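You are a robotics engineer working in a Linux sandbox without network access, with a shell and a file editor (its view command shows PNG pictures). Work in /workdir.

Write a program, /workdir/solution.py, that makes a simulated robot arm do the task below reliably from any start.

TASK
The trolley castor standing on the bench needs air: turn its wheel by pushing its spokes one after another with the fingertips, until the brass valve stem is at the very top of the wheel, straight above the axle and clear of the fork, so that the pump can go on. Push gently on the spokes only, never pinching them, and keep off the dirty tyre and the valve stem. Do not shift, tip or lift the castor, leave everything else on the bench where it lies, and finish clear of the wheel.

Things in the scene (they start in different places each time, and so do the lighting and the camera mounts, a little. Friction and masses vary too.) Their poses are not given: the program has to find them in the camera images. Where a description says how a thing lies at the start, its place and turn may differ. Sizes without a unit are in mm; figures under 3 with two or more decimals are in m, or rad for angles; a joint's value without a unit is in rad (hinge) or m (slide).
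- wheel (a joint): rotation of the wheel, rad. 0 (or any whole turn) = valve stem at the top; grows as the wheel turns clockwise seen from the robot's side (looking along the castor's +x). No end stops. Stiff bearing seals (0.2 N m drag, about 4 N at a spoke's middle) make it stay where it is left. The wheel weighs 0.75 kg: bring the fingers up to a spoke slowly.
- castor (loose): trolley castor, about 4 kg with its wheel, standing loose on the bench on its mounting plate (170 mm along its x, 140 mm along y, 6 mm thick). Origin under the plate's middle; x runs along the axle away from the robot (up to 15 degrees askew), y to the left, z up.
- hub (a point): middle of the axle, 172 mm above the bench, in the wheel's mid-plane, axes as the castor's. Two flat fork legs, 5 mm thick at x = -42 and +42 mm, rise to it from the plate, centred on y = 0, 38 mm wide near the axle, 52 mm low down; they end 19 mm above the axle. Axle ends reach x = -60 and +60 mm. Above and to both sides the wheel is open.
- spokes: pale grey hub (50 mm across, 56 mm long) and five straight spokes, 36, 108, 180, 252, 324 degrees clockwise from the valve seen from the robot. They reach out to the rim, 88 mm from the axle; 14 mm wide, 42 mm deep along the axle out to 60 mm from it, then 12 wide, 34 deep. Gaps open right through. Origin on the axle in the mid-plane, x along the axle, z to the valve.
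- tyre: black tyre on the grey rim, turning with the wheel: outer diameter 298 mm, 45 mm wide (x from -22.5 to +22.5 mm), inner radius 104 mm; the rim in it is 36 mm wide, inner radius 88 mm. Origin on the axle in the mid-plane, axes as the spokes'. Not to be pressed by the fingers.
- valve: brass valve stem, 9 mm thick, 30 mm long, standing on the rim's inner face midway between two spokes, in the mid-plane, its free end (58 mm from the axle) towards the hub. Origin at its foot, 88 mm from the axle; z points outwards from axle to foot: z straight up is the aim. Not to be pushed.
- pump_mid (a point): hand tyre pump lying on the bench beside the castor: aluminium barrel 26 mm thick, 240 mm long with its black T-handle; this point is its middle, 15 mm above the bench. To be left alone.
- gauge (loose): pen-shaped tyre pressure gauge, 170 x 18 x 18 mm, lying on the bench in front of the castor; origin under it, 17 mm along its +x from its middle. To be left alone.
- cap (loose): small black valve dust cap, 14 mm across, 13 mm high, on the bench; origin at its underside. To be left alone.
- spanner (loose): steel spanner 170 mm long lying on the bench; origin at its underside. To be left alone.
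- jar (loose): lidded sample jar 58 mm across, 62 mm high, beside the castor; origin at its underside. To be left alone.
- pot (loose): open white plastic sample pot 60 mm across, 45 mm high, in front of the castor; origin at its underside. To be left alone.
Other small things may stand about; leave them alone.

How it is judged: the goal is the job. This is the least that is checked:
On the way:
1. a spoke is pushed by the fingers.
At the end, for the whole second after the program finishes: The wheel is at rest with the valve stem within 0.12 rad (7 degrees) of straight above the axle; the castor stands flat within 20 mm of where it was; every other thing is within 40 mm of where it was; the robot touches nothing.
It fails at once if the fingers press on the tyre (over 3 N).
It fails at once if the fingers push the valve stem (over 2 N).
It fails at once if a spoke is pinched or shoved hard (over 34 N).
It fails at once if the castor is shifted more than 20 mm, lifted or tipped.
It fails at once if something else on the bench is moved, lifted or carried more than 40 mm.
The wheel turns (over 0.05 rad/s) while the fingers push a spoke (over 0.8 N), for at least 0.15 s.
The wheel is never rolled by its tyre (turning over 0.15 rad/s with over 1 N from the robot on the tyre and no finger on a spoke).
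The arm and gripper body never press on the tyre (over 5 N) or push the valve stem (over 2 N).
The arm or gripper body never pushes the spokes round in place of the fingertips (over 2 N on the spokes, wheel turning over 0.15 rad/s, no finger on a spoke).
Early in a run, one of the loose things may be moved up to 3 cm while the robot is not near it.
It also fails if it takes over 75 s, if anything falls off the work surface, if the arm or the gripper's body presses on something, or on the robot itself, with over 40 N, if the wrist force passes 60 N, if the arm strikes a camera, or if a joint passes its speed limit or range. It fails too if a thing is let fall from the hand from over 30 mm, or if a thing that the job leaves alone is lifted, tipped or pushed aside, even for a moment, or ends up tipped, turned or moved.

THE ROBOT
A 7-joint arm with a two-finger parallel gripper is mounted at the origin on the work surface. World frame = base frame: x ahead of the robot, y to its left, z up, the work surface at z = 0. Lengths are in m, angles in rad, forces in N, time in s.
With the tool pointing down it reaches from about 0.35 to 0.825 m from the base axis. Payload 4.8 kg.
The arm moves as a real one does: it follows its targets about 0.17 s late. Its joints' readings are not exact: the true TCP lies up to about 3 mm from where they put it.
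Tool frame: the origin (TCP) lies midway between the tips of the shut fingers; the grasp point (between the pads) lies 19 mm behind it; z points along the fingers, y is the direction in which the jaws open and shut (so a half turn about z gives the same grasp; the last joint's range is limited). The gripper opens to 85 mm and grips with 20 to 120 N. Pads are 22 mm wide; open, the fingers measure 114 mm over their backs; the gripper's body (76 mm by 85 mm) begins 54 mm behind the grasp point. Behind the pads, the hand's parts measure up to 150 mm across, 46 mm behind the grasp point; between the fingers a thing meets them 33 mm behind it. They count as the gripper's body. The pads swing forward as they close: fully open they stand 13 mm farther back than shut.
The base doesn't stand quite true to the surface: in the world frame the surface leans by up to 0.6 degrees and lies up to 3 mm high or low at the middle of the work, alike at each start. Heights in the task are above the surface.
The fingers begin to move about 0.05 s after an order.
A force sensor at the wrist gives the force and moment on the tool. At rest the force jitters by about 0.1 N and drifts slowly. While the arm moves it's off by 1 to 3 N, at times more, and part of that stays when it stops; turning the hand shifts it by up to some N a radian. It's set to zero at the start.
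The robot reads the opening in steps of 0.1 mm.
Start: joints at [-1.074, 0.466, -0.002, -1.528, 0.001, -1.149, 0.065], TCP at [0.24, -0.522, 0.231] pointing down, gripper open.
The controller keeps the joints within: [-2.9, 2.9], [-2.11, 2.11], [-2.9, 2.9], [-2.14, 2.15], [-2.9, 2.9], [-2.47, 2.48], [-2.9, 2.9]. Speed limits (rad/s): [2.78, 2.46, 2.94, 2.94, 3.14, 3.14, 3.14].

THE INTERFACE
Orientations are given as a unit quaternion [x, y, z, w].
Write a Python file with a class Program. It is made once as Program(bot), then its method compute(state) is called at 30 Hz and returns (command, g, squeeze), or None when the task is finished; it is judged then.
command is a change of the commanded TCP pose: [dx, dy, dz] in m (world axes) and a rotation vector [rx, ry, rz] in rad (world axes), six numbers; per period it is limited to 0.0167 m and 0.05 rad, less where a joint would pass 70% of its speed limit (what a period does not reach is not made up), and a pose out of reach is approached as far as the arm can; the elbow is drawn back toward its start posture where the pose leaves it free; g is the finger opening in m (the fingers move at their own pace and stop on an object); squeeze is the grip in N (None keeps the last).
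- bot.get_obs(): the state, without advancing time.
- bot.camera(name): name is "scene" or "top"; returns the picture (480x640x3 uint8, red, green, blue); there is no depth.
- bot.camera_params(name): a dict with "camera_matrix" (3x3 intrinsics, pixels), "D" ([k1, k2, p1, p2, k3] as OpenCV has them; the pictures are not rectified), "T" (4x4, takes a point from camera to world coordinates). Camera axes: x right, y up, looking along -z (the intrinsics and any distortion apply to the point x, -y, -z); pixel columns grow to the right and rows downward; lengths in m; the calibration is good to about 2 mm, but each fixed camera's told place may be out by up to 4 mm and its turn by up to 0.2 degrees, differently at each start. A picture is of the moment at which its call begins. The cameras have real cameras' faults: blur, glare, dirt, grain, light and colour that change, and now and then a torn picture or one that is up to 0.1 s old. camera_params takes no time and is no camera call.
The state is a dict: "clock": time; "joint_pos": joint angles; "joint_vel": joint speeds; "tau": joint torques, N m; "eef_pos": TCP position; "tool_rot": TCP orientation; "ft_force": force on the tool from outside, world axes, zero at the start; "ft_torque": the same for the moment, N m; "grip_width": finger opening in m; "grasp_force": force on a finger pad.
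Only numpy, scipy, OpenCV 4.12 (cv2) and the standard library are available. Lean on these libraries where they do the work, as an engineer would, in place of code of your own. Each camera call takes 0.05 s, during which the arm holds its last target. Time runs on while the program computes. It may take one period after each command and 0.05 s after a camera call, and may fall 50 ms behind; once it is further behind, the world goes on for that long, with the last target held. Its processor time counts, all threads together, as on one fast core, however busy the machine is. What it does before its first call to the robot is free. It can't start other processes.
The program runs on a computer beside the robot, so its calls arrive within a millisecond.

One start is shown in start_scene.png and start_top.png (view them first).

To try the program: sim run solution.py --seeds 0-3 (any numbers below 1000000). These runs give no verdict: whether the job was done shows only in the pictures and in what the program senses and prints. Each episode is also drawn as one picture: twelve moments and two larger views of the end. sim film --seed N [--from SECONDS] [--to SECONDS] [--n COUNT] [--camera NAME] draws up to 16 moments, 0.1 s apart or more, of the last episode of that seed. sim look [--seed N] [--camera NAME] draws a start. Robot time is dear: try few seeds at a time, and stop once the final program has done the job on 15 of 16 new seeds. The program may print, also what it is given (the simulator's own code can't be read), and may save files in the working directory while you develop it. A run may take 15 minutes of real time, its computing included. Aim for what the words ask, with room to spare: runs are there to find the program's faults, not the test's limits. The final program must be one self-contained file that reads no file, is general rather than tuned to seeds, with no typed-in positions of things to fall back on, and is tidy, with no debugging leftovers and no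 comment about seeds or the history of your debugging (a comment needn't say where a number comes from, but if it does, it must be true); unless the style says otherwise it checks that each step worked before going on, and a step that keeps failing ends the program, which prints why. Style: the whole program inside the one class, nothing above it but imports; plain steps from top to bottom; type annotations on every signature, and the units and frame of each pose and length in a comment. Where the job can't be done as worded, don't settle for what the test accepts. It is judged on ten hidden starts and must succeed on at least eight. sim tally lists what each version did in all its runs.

View /workdir/start_scene.png

View /workdir/start_top.png

```bash
cd /workdir; ls -la; sim --help; nproc; python3 -c "import cv2,scipy,numpy;print(cv2.__version__,scipy.__version__,numpy.__version__)"; python3 -c "import matplotlib"
```

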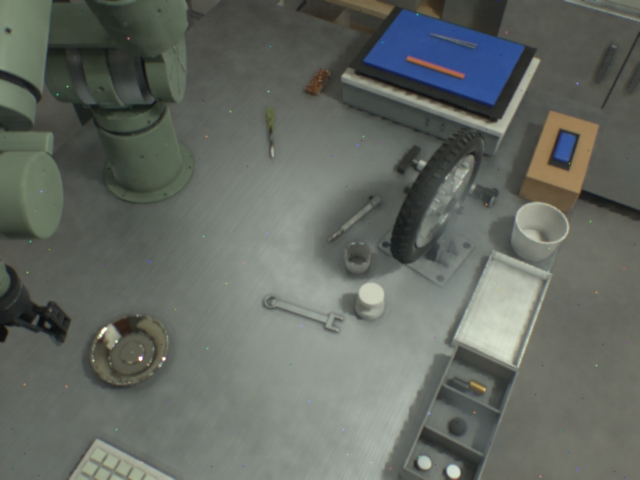

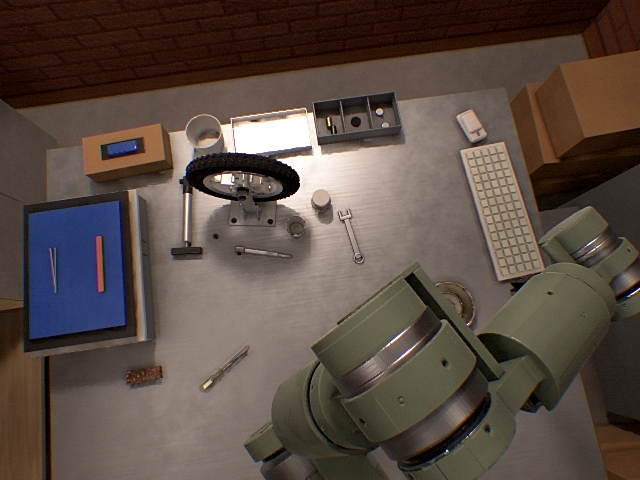

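```text
total 780
drwxr-xr-x  3 agent agent   4096 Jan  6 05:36 .
drwxr-xr-x 23 root  root    4096 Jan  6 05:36 ..
drwxr-xr-x  2 agent agent   4096 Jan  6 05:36 pics
-rw-r--r--  1 agent agent 319015 Jan  1  1970 start_scene.png
-rw-r--r--  1 agent agent 464898 Jan  1  1970 start_top.png
usage: sim [-h] {run,look,film,tally} ...

positional arguments:
  {run,look,film,tally}

options:
  -h, --help            show this help message and exit
4
4.12.0 1.16.1 2.3.5
Traceback (most recent call last):
  File "<string>", line 1, in <module>
    import matplotlib
ModuleNotFoundError: No module named 'matplotlib'
```

```bash
cd /workdir; sim run --help; sim look --help; sim film --help; ls pics
cat > cap.py <<'E'
import numpy as np, cv2, pickle, time
class Program:
    def __init__(s,bot):
        s.bot=bot
        d={n:dict(p=bot.camera_params(n),im=[bot.camera(n) for _ in range(6)]) for n in ('scene','top')}
        d['obs']=bot.get_obs()
        np.set_printoptions(precision=4,suppress=True)
        print({n:d[n]['p'] for n in ('scene','top')},d['obs'])
        pickle.dump(d,open('data/cap_%d.pkl'%(time.time()*1000),'wb'))
    def compute(s,st): return None
E
mkdir -p data; sim run cap.py --seeds 0; ls data pics
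```

```text
usage: sim run [-h] [--seeds SEEDS] [--film] program

positional arguments:
  program

options:
  -h, --help     show this help message and exit
  --seeds SEEDS
  --film
usage: sim look [-h] [--seed SEED] [--camera CAMERA]

options:
  -h, --help       show this help message and exit
  --seed SEED
  --camera CAMERA
usage: sim film [-h] [--seed SEED] [--from START] [--to STOP] [--n N]
                [--camera CAMERA]

options:
  -h, --help       show this help message and exit
  --seed SEED
  --from START
  --to STOP
  --n N
  --camera CAMERA
seed 0: ran (1.9 s)
  peaks (forces smoothed over 0.04 s; joint_speed as a share of its limit): {'wrist_N': 0.03, 'joint_speed': 0.0}
  printed:
    {'scene': {'camera_matrix': array([[606.52  ,   0.    , 315.26  ],
           [  0.    , 605.8133, 224.8467],
           [  0.    ,   0.    ,   1.    ]]), 'D': array([0., 0., 0., 0., 0.]), 'T': array([[ 0.8775, -0.3831,  0.2884,  0.8406],
           [ 0.4795,  0.7021, -0.5264, -0.7227],
           [-0.0008,  0.6003,  0.7998,  1.1055],
           [ 0.    ,  0.    ,  0.    ,  1.    ]])}, 'top': {'camera_matrix': array([[432.1133,   0.    , 324.1533],
           [  0.    , 431.5667, 239.7867],
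           [  0.    ,   0.    ,   1.    ]]), 'D': array([-0.0562,  0.0644,  0.0006,  0.0008, -0.0208]), 'T': array([[ 0.0244,  0.9806, -0.1945,  0.2643],
           [-0.9997,  0.0247, -0.0011, -0.0679],
           [ 0.0037,  0.1945,  0.9809,  1.2544],
           [ 0.    ,  0.    ,  0.    ,  1.    ]])}} {'clock': 0.6, 'joint_pos': array([-1.0736,  0.4662, -0.0015, -1.5282,  0.0009, -1.1487,  0.0646]), 'joint_vel': array([-0.    ,  0.0005, -0.0007, -0.0019, -0.0012, -0.0003, -0.0004]), 'tau': array([  0.2435, -73.9069,  -4.4178,  43.5504,  -1.2075,   0.0027,
             0.0014]), 'eef_pos': array([ 0.24  , -0.522 ,  0.2306]), 'tool_rot': array([ 0.8419, -0.5396, -0.0006, -0.0004]), 'ft_force': array([-0.0268, -0.1216,  0.0417]), 'ft_torque': array([ 0.0032, -0.0034, -0.0028]), 'grasp_force': 0.0, 'grip_width': 0.085342}
1 run
data:
cap_1799213833722.pkl

pics:
```

```bash
cd /workdir; sed -i 's/^        print.*$//' cap.py; for s in 1 2 3 4 5 6 7; do sim run cap.py --seeds $s | head -1; done; i=0; for f in $(ls data/cap_*); do mv $f data/s$i.pkl; i=$((i+1)); done; ls data pics
cat > v.py <<'E'
import pickle,cv2,numpy as np
def proj(p,P):
    T=np.linalg.inv(p['T']); c=(P@T[:3,:3].T+T[:3,3])*[1,-1,-1]
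    return cv2.projectPoints(c.reshape(-1,1,3),np.zeros(3),np.zeros(3),p['camera_matrix'],p['D'])[0].reshape(-1,2)
for n in('top','scene'):
    o=[];f=[]
    for i in range(8):
        d=pickle.load(open(f'data/s{i}.pkl','rb'))
        im=np.median(np.array(d[n]['im']),0).astype('uint8')[...,::-1]
        f.append(im)
        print(n,d[n]['p']['T'][:3,3])
    cv2.imwrite(f'pics/{n}_full.png',np.vstack([np.hstack(f[:3]),np.hstack(f[3:6]),np.hstack(f[6:]+[f[0]*0])]))
E
python3 v.py
```

View /workdir/pics/top_full.png

View /workdir/pics/scene_full.png

```text
seed 1: ran (1.9 s)
seed 2: ran (1.9 s)
seed 3: ran (1.9 s)
seed 4: ran (1.9 s)
seed 5: ran (1.9 s)
seed 6: ran (1.9 s)
seed 7: ran (1.9 s)
data:
s0.pkl
s1.pkl
s2.pkl
s3.pkl
s4.pkl
s5.pkl
s6.pkl
s7.pkl

pics:
top [ 0.26429085 -0.06794261  1.25444927]
top [ 0.26605283 -0.04802557  1.23791245]
top [ 0.26211428 -0.07572802  1.23694766]
top [ 0.29139532 -0.07935971  1.27015472]
top [ 0.28243827 -0.07690477  1.26250841]
top [ 0.2689904  -0.06831255  1.26966114]
top [ 0.26153583 -0.06392066  1.23497973]
top [ 0.25145246 -0.06776254  1.24593658]
scene [ 0.84059038 -0.72269444  1.10547347]
scene [ 0.82388626 -0.70253     1.107894  ]
scene [ 0.81373758 -0.69806869  1.10209202]
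scene [ 0.83009621 -0.69873036  1.10255828]
scene [ 0.85377743 -0.70747649  1.09503402]
scene [ 0.85179799 -0.70277134  1.10283081]
scene [ 0.84219767 -0.69641724  1.11070629]
scene [ 0.81618571 -0.71790067  1.0820333 ]
```

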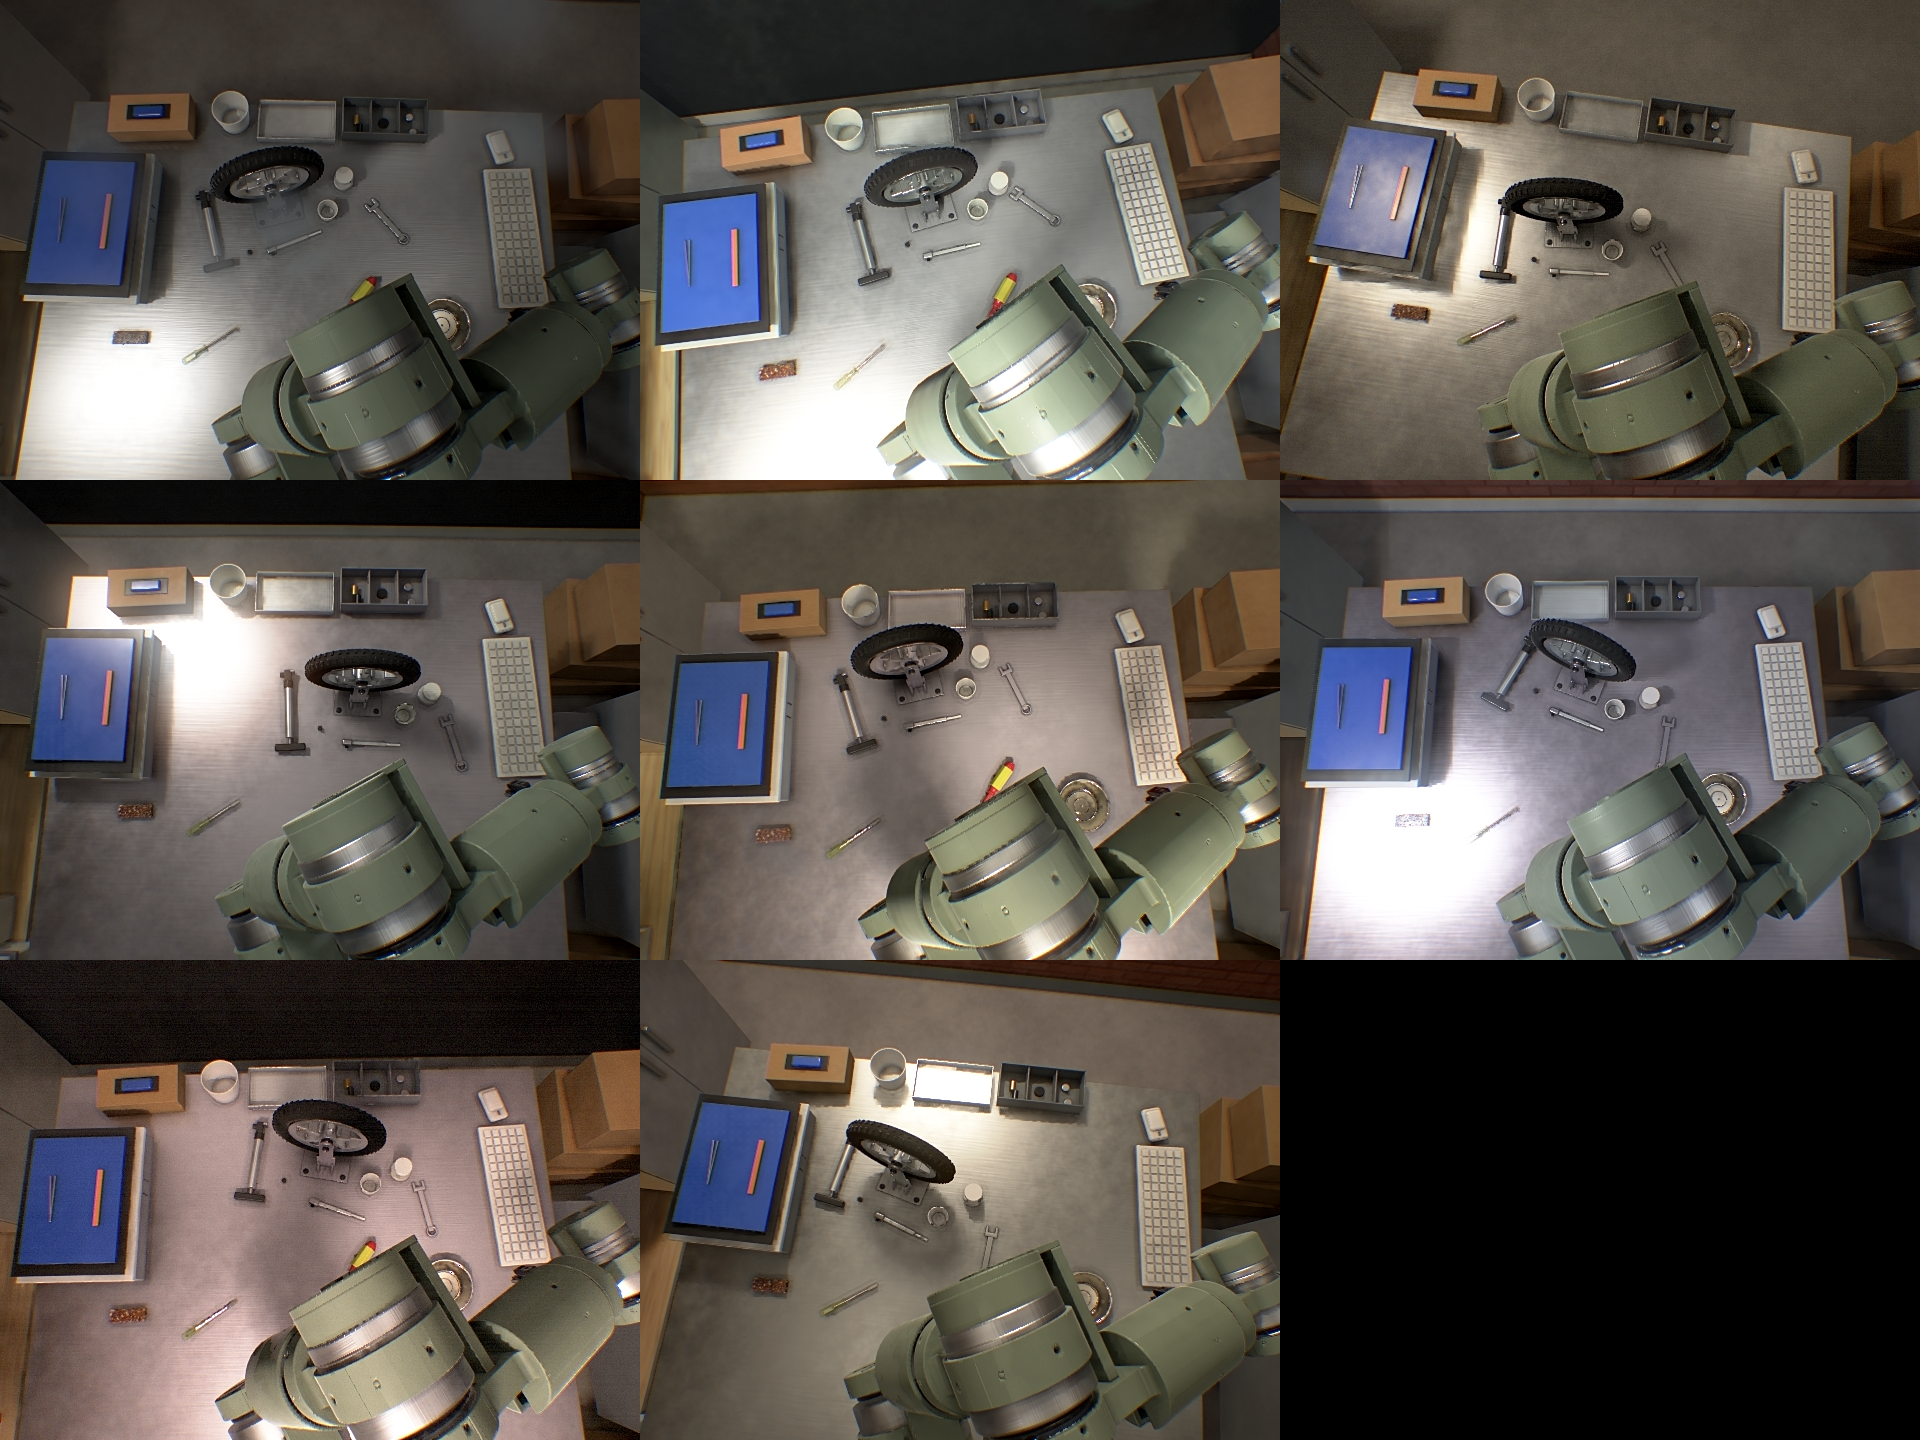

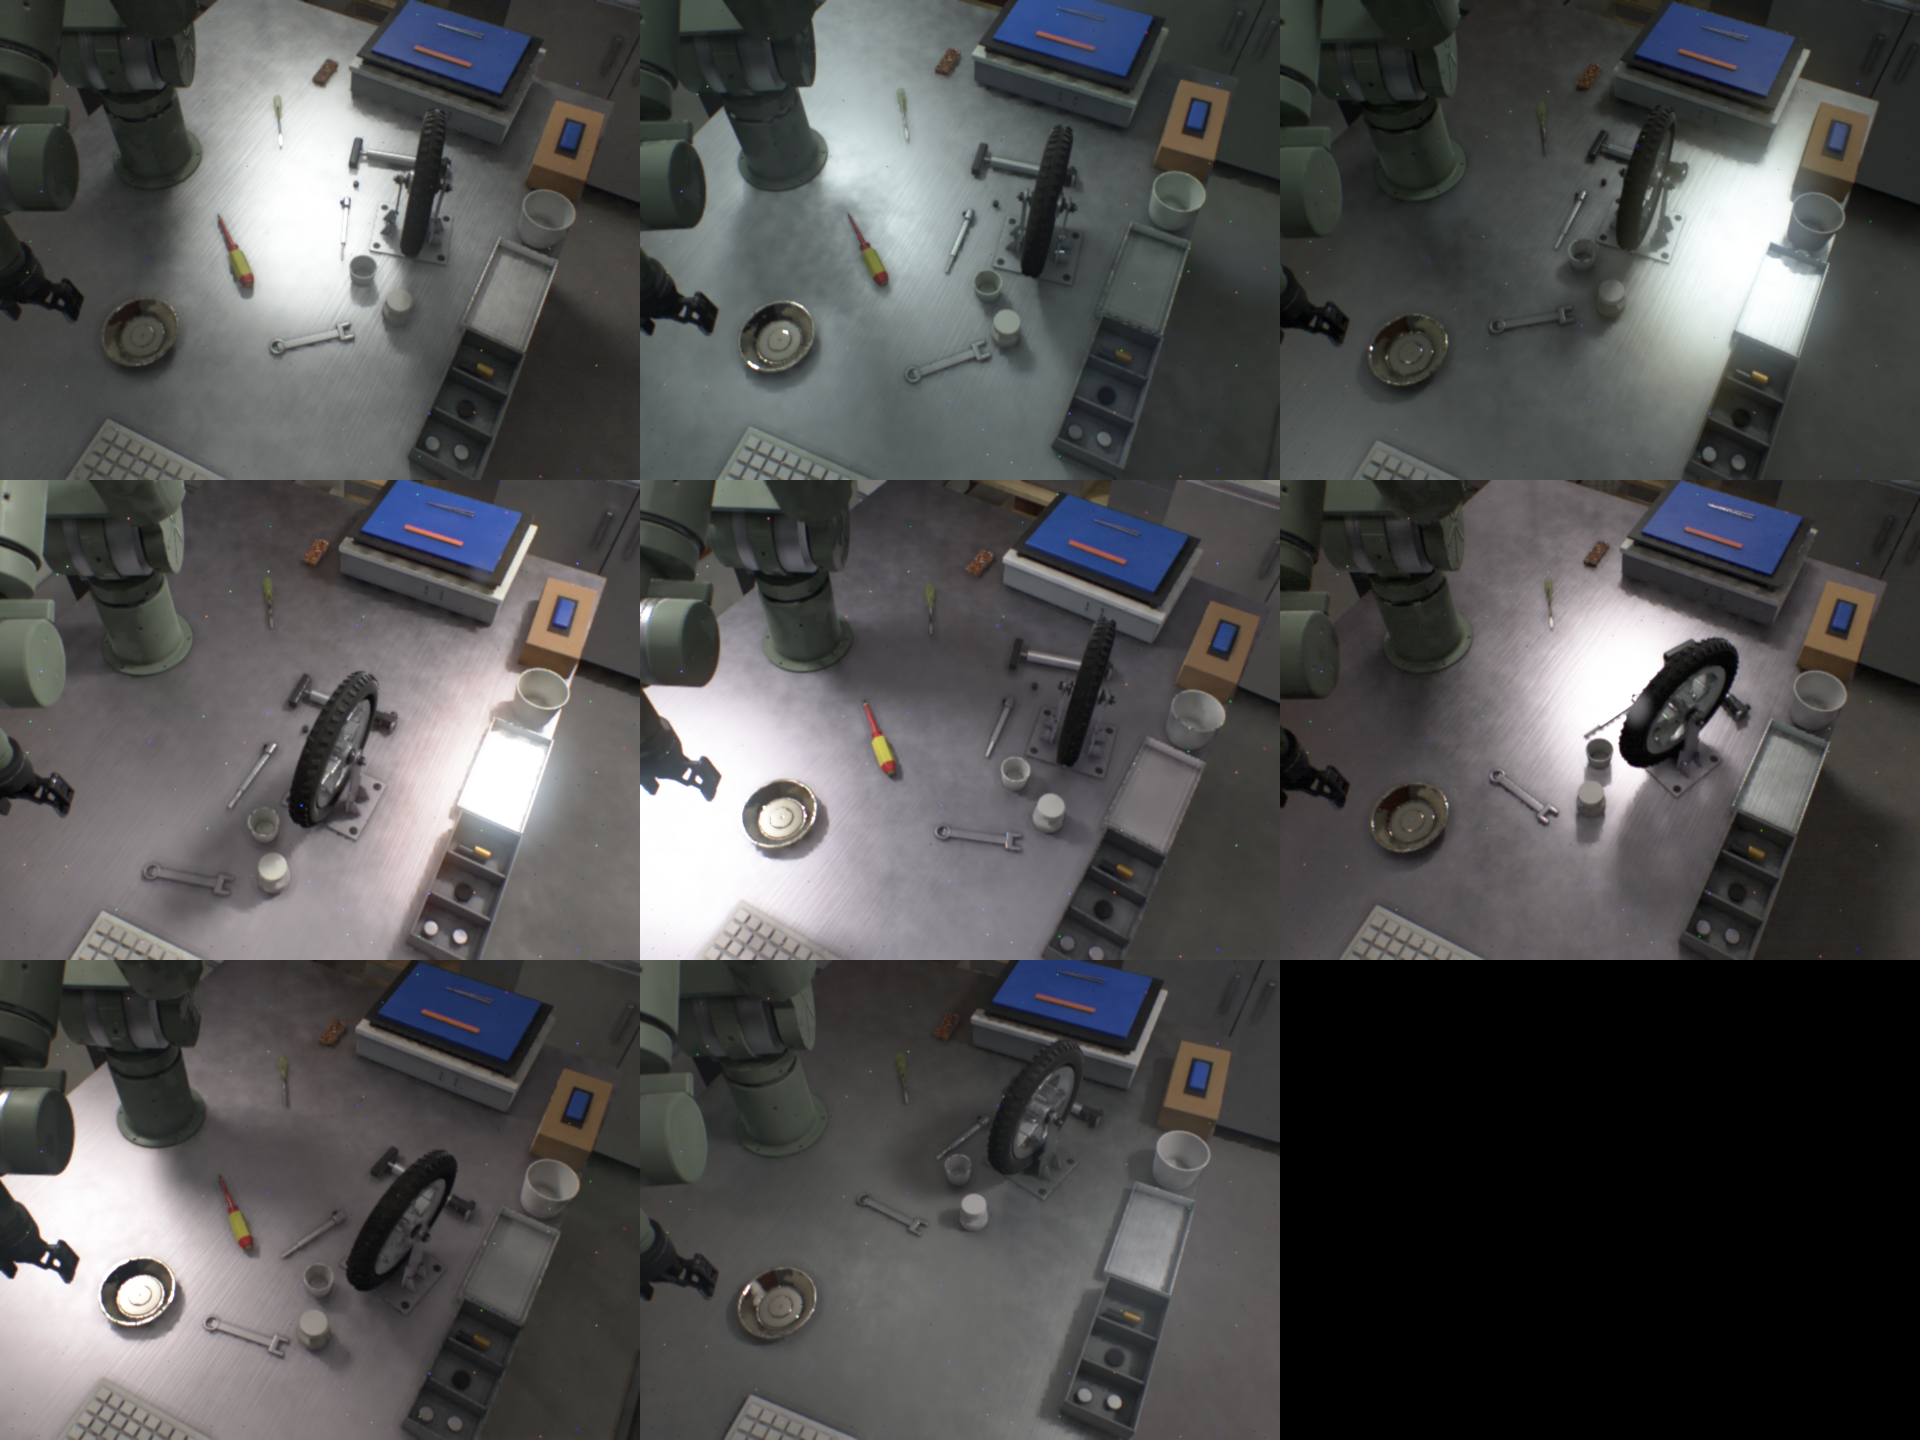

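```bash
cd /workdir; cat > v2.py <<'E'
import pickle,cv2,numpy as np
C={'top':[(267,178),(280,178),(283,202),(362,194),(267,174),(303,173),(328,170),(260,193)],'scene':[(424,185),(408,200),(368,180),(335,270),(447,215),(400,222),(402,260),(398,148)]}
for n in('top','scene'):
    f=[]
    for i in range(8):
        d=pickle.load(open(f'data/s{i}.pkl','rb'))
        im=np.mean(np.array(d[n]['im']),0)[...,::-1]
        x,y=C[n][i]
        c=im[y-40:y+45,x-65:x+65] if n=='top' else im[y-85:y+85,x-65:x+65]
        c=(255*(c/255)**.7).astype('uint8')
        s=7 if n=='top' else 3.5
        f.append(cv2.resize(c,None,fx=s,fy=s,interpolation=cv2.INTER_CUBIC))
    cv2.imwrite(f'pics/{n}_z.png',np.vstack([np.hstack(f[i:i+2]) for i in (0,2,4,6)]) if n=='top' else np.vstack([np.hstack(f[:4]),np.hstack(f[4:])]))
E
python3 v2.py
```

View /workdir/pics/top_z.png

View /workdir/pics/scene_z.png

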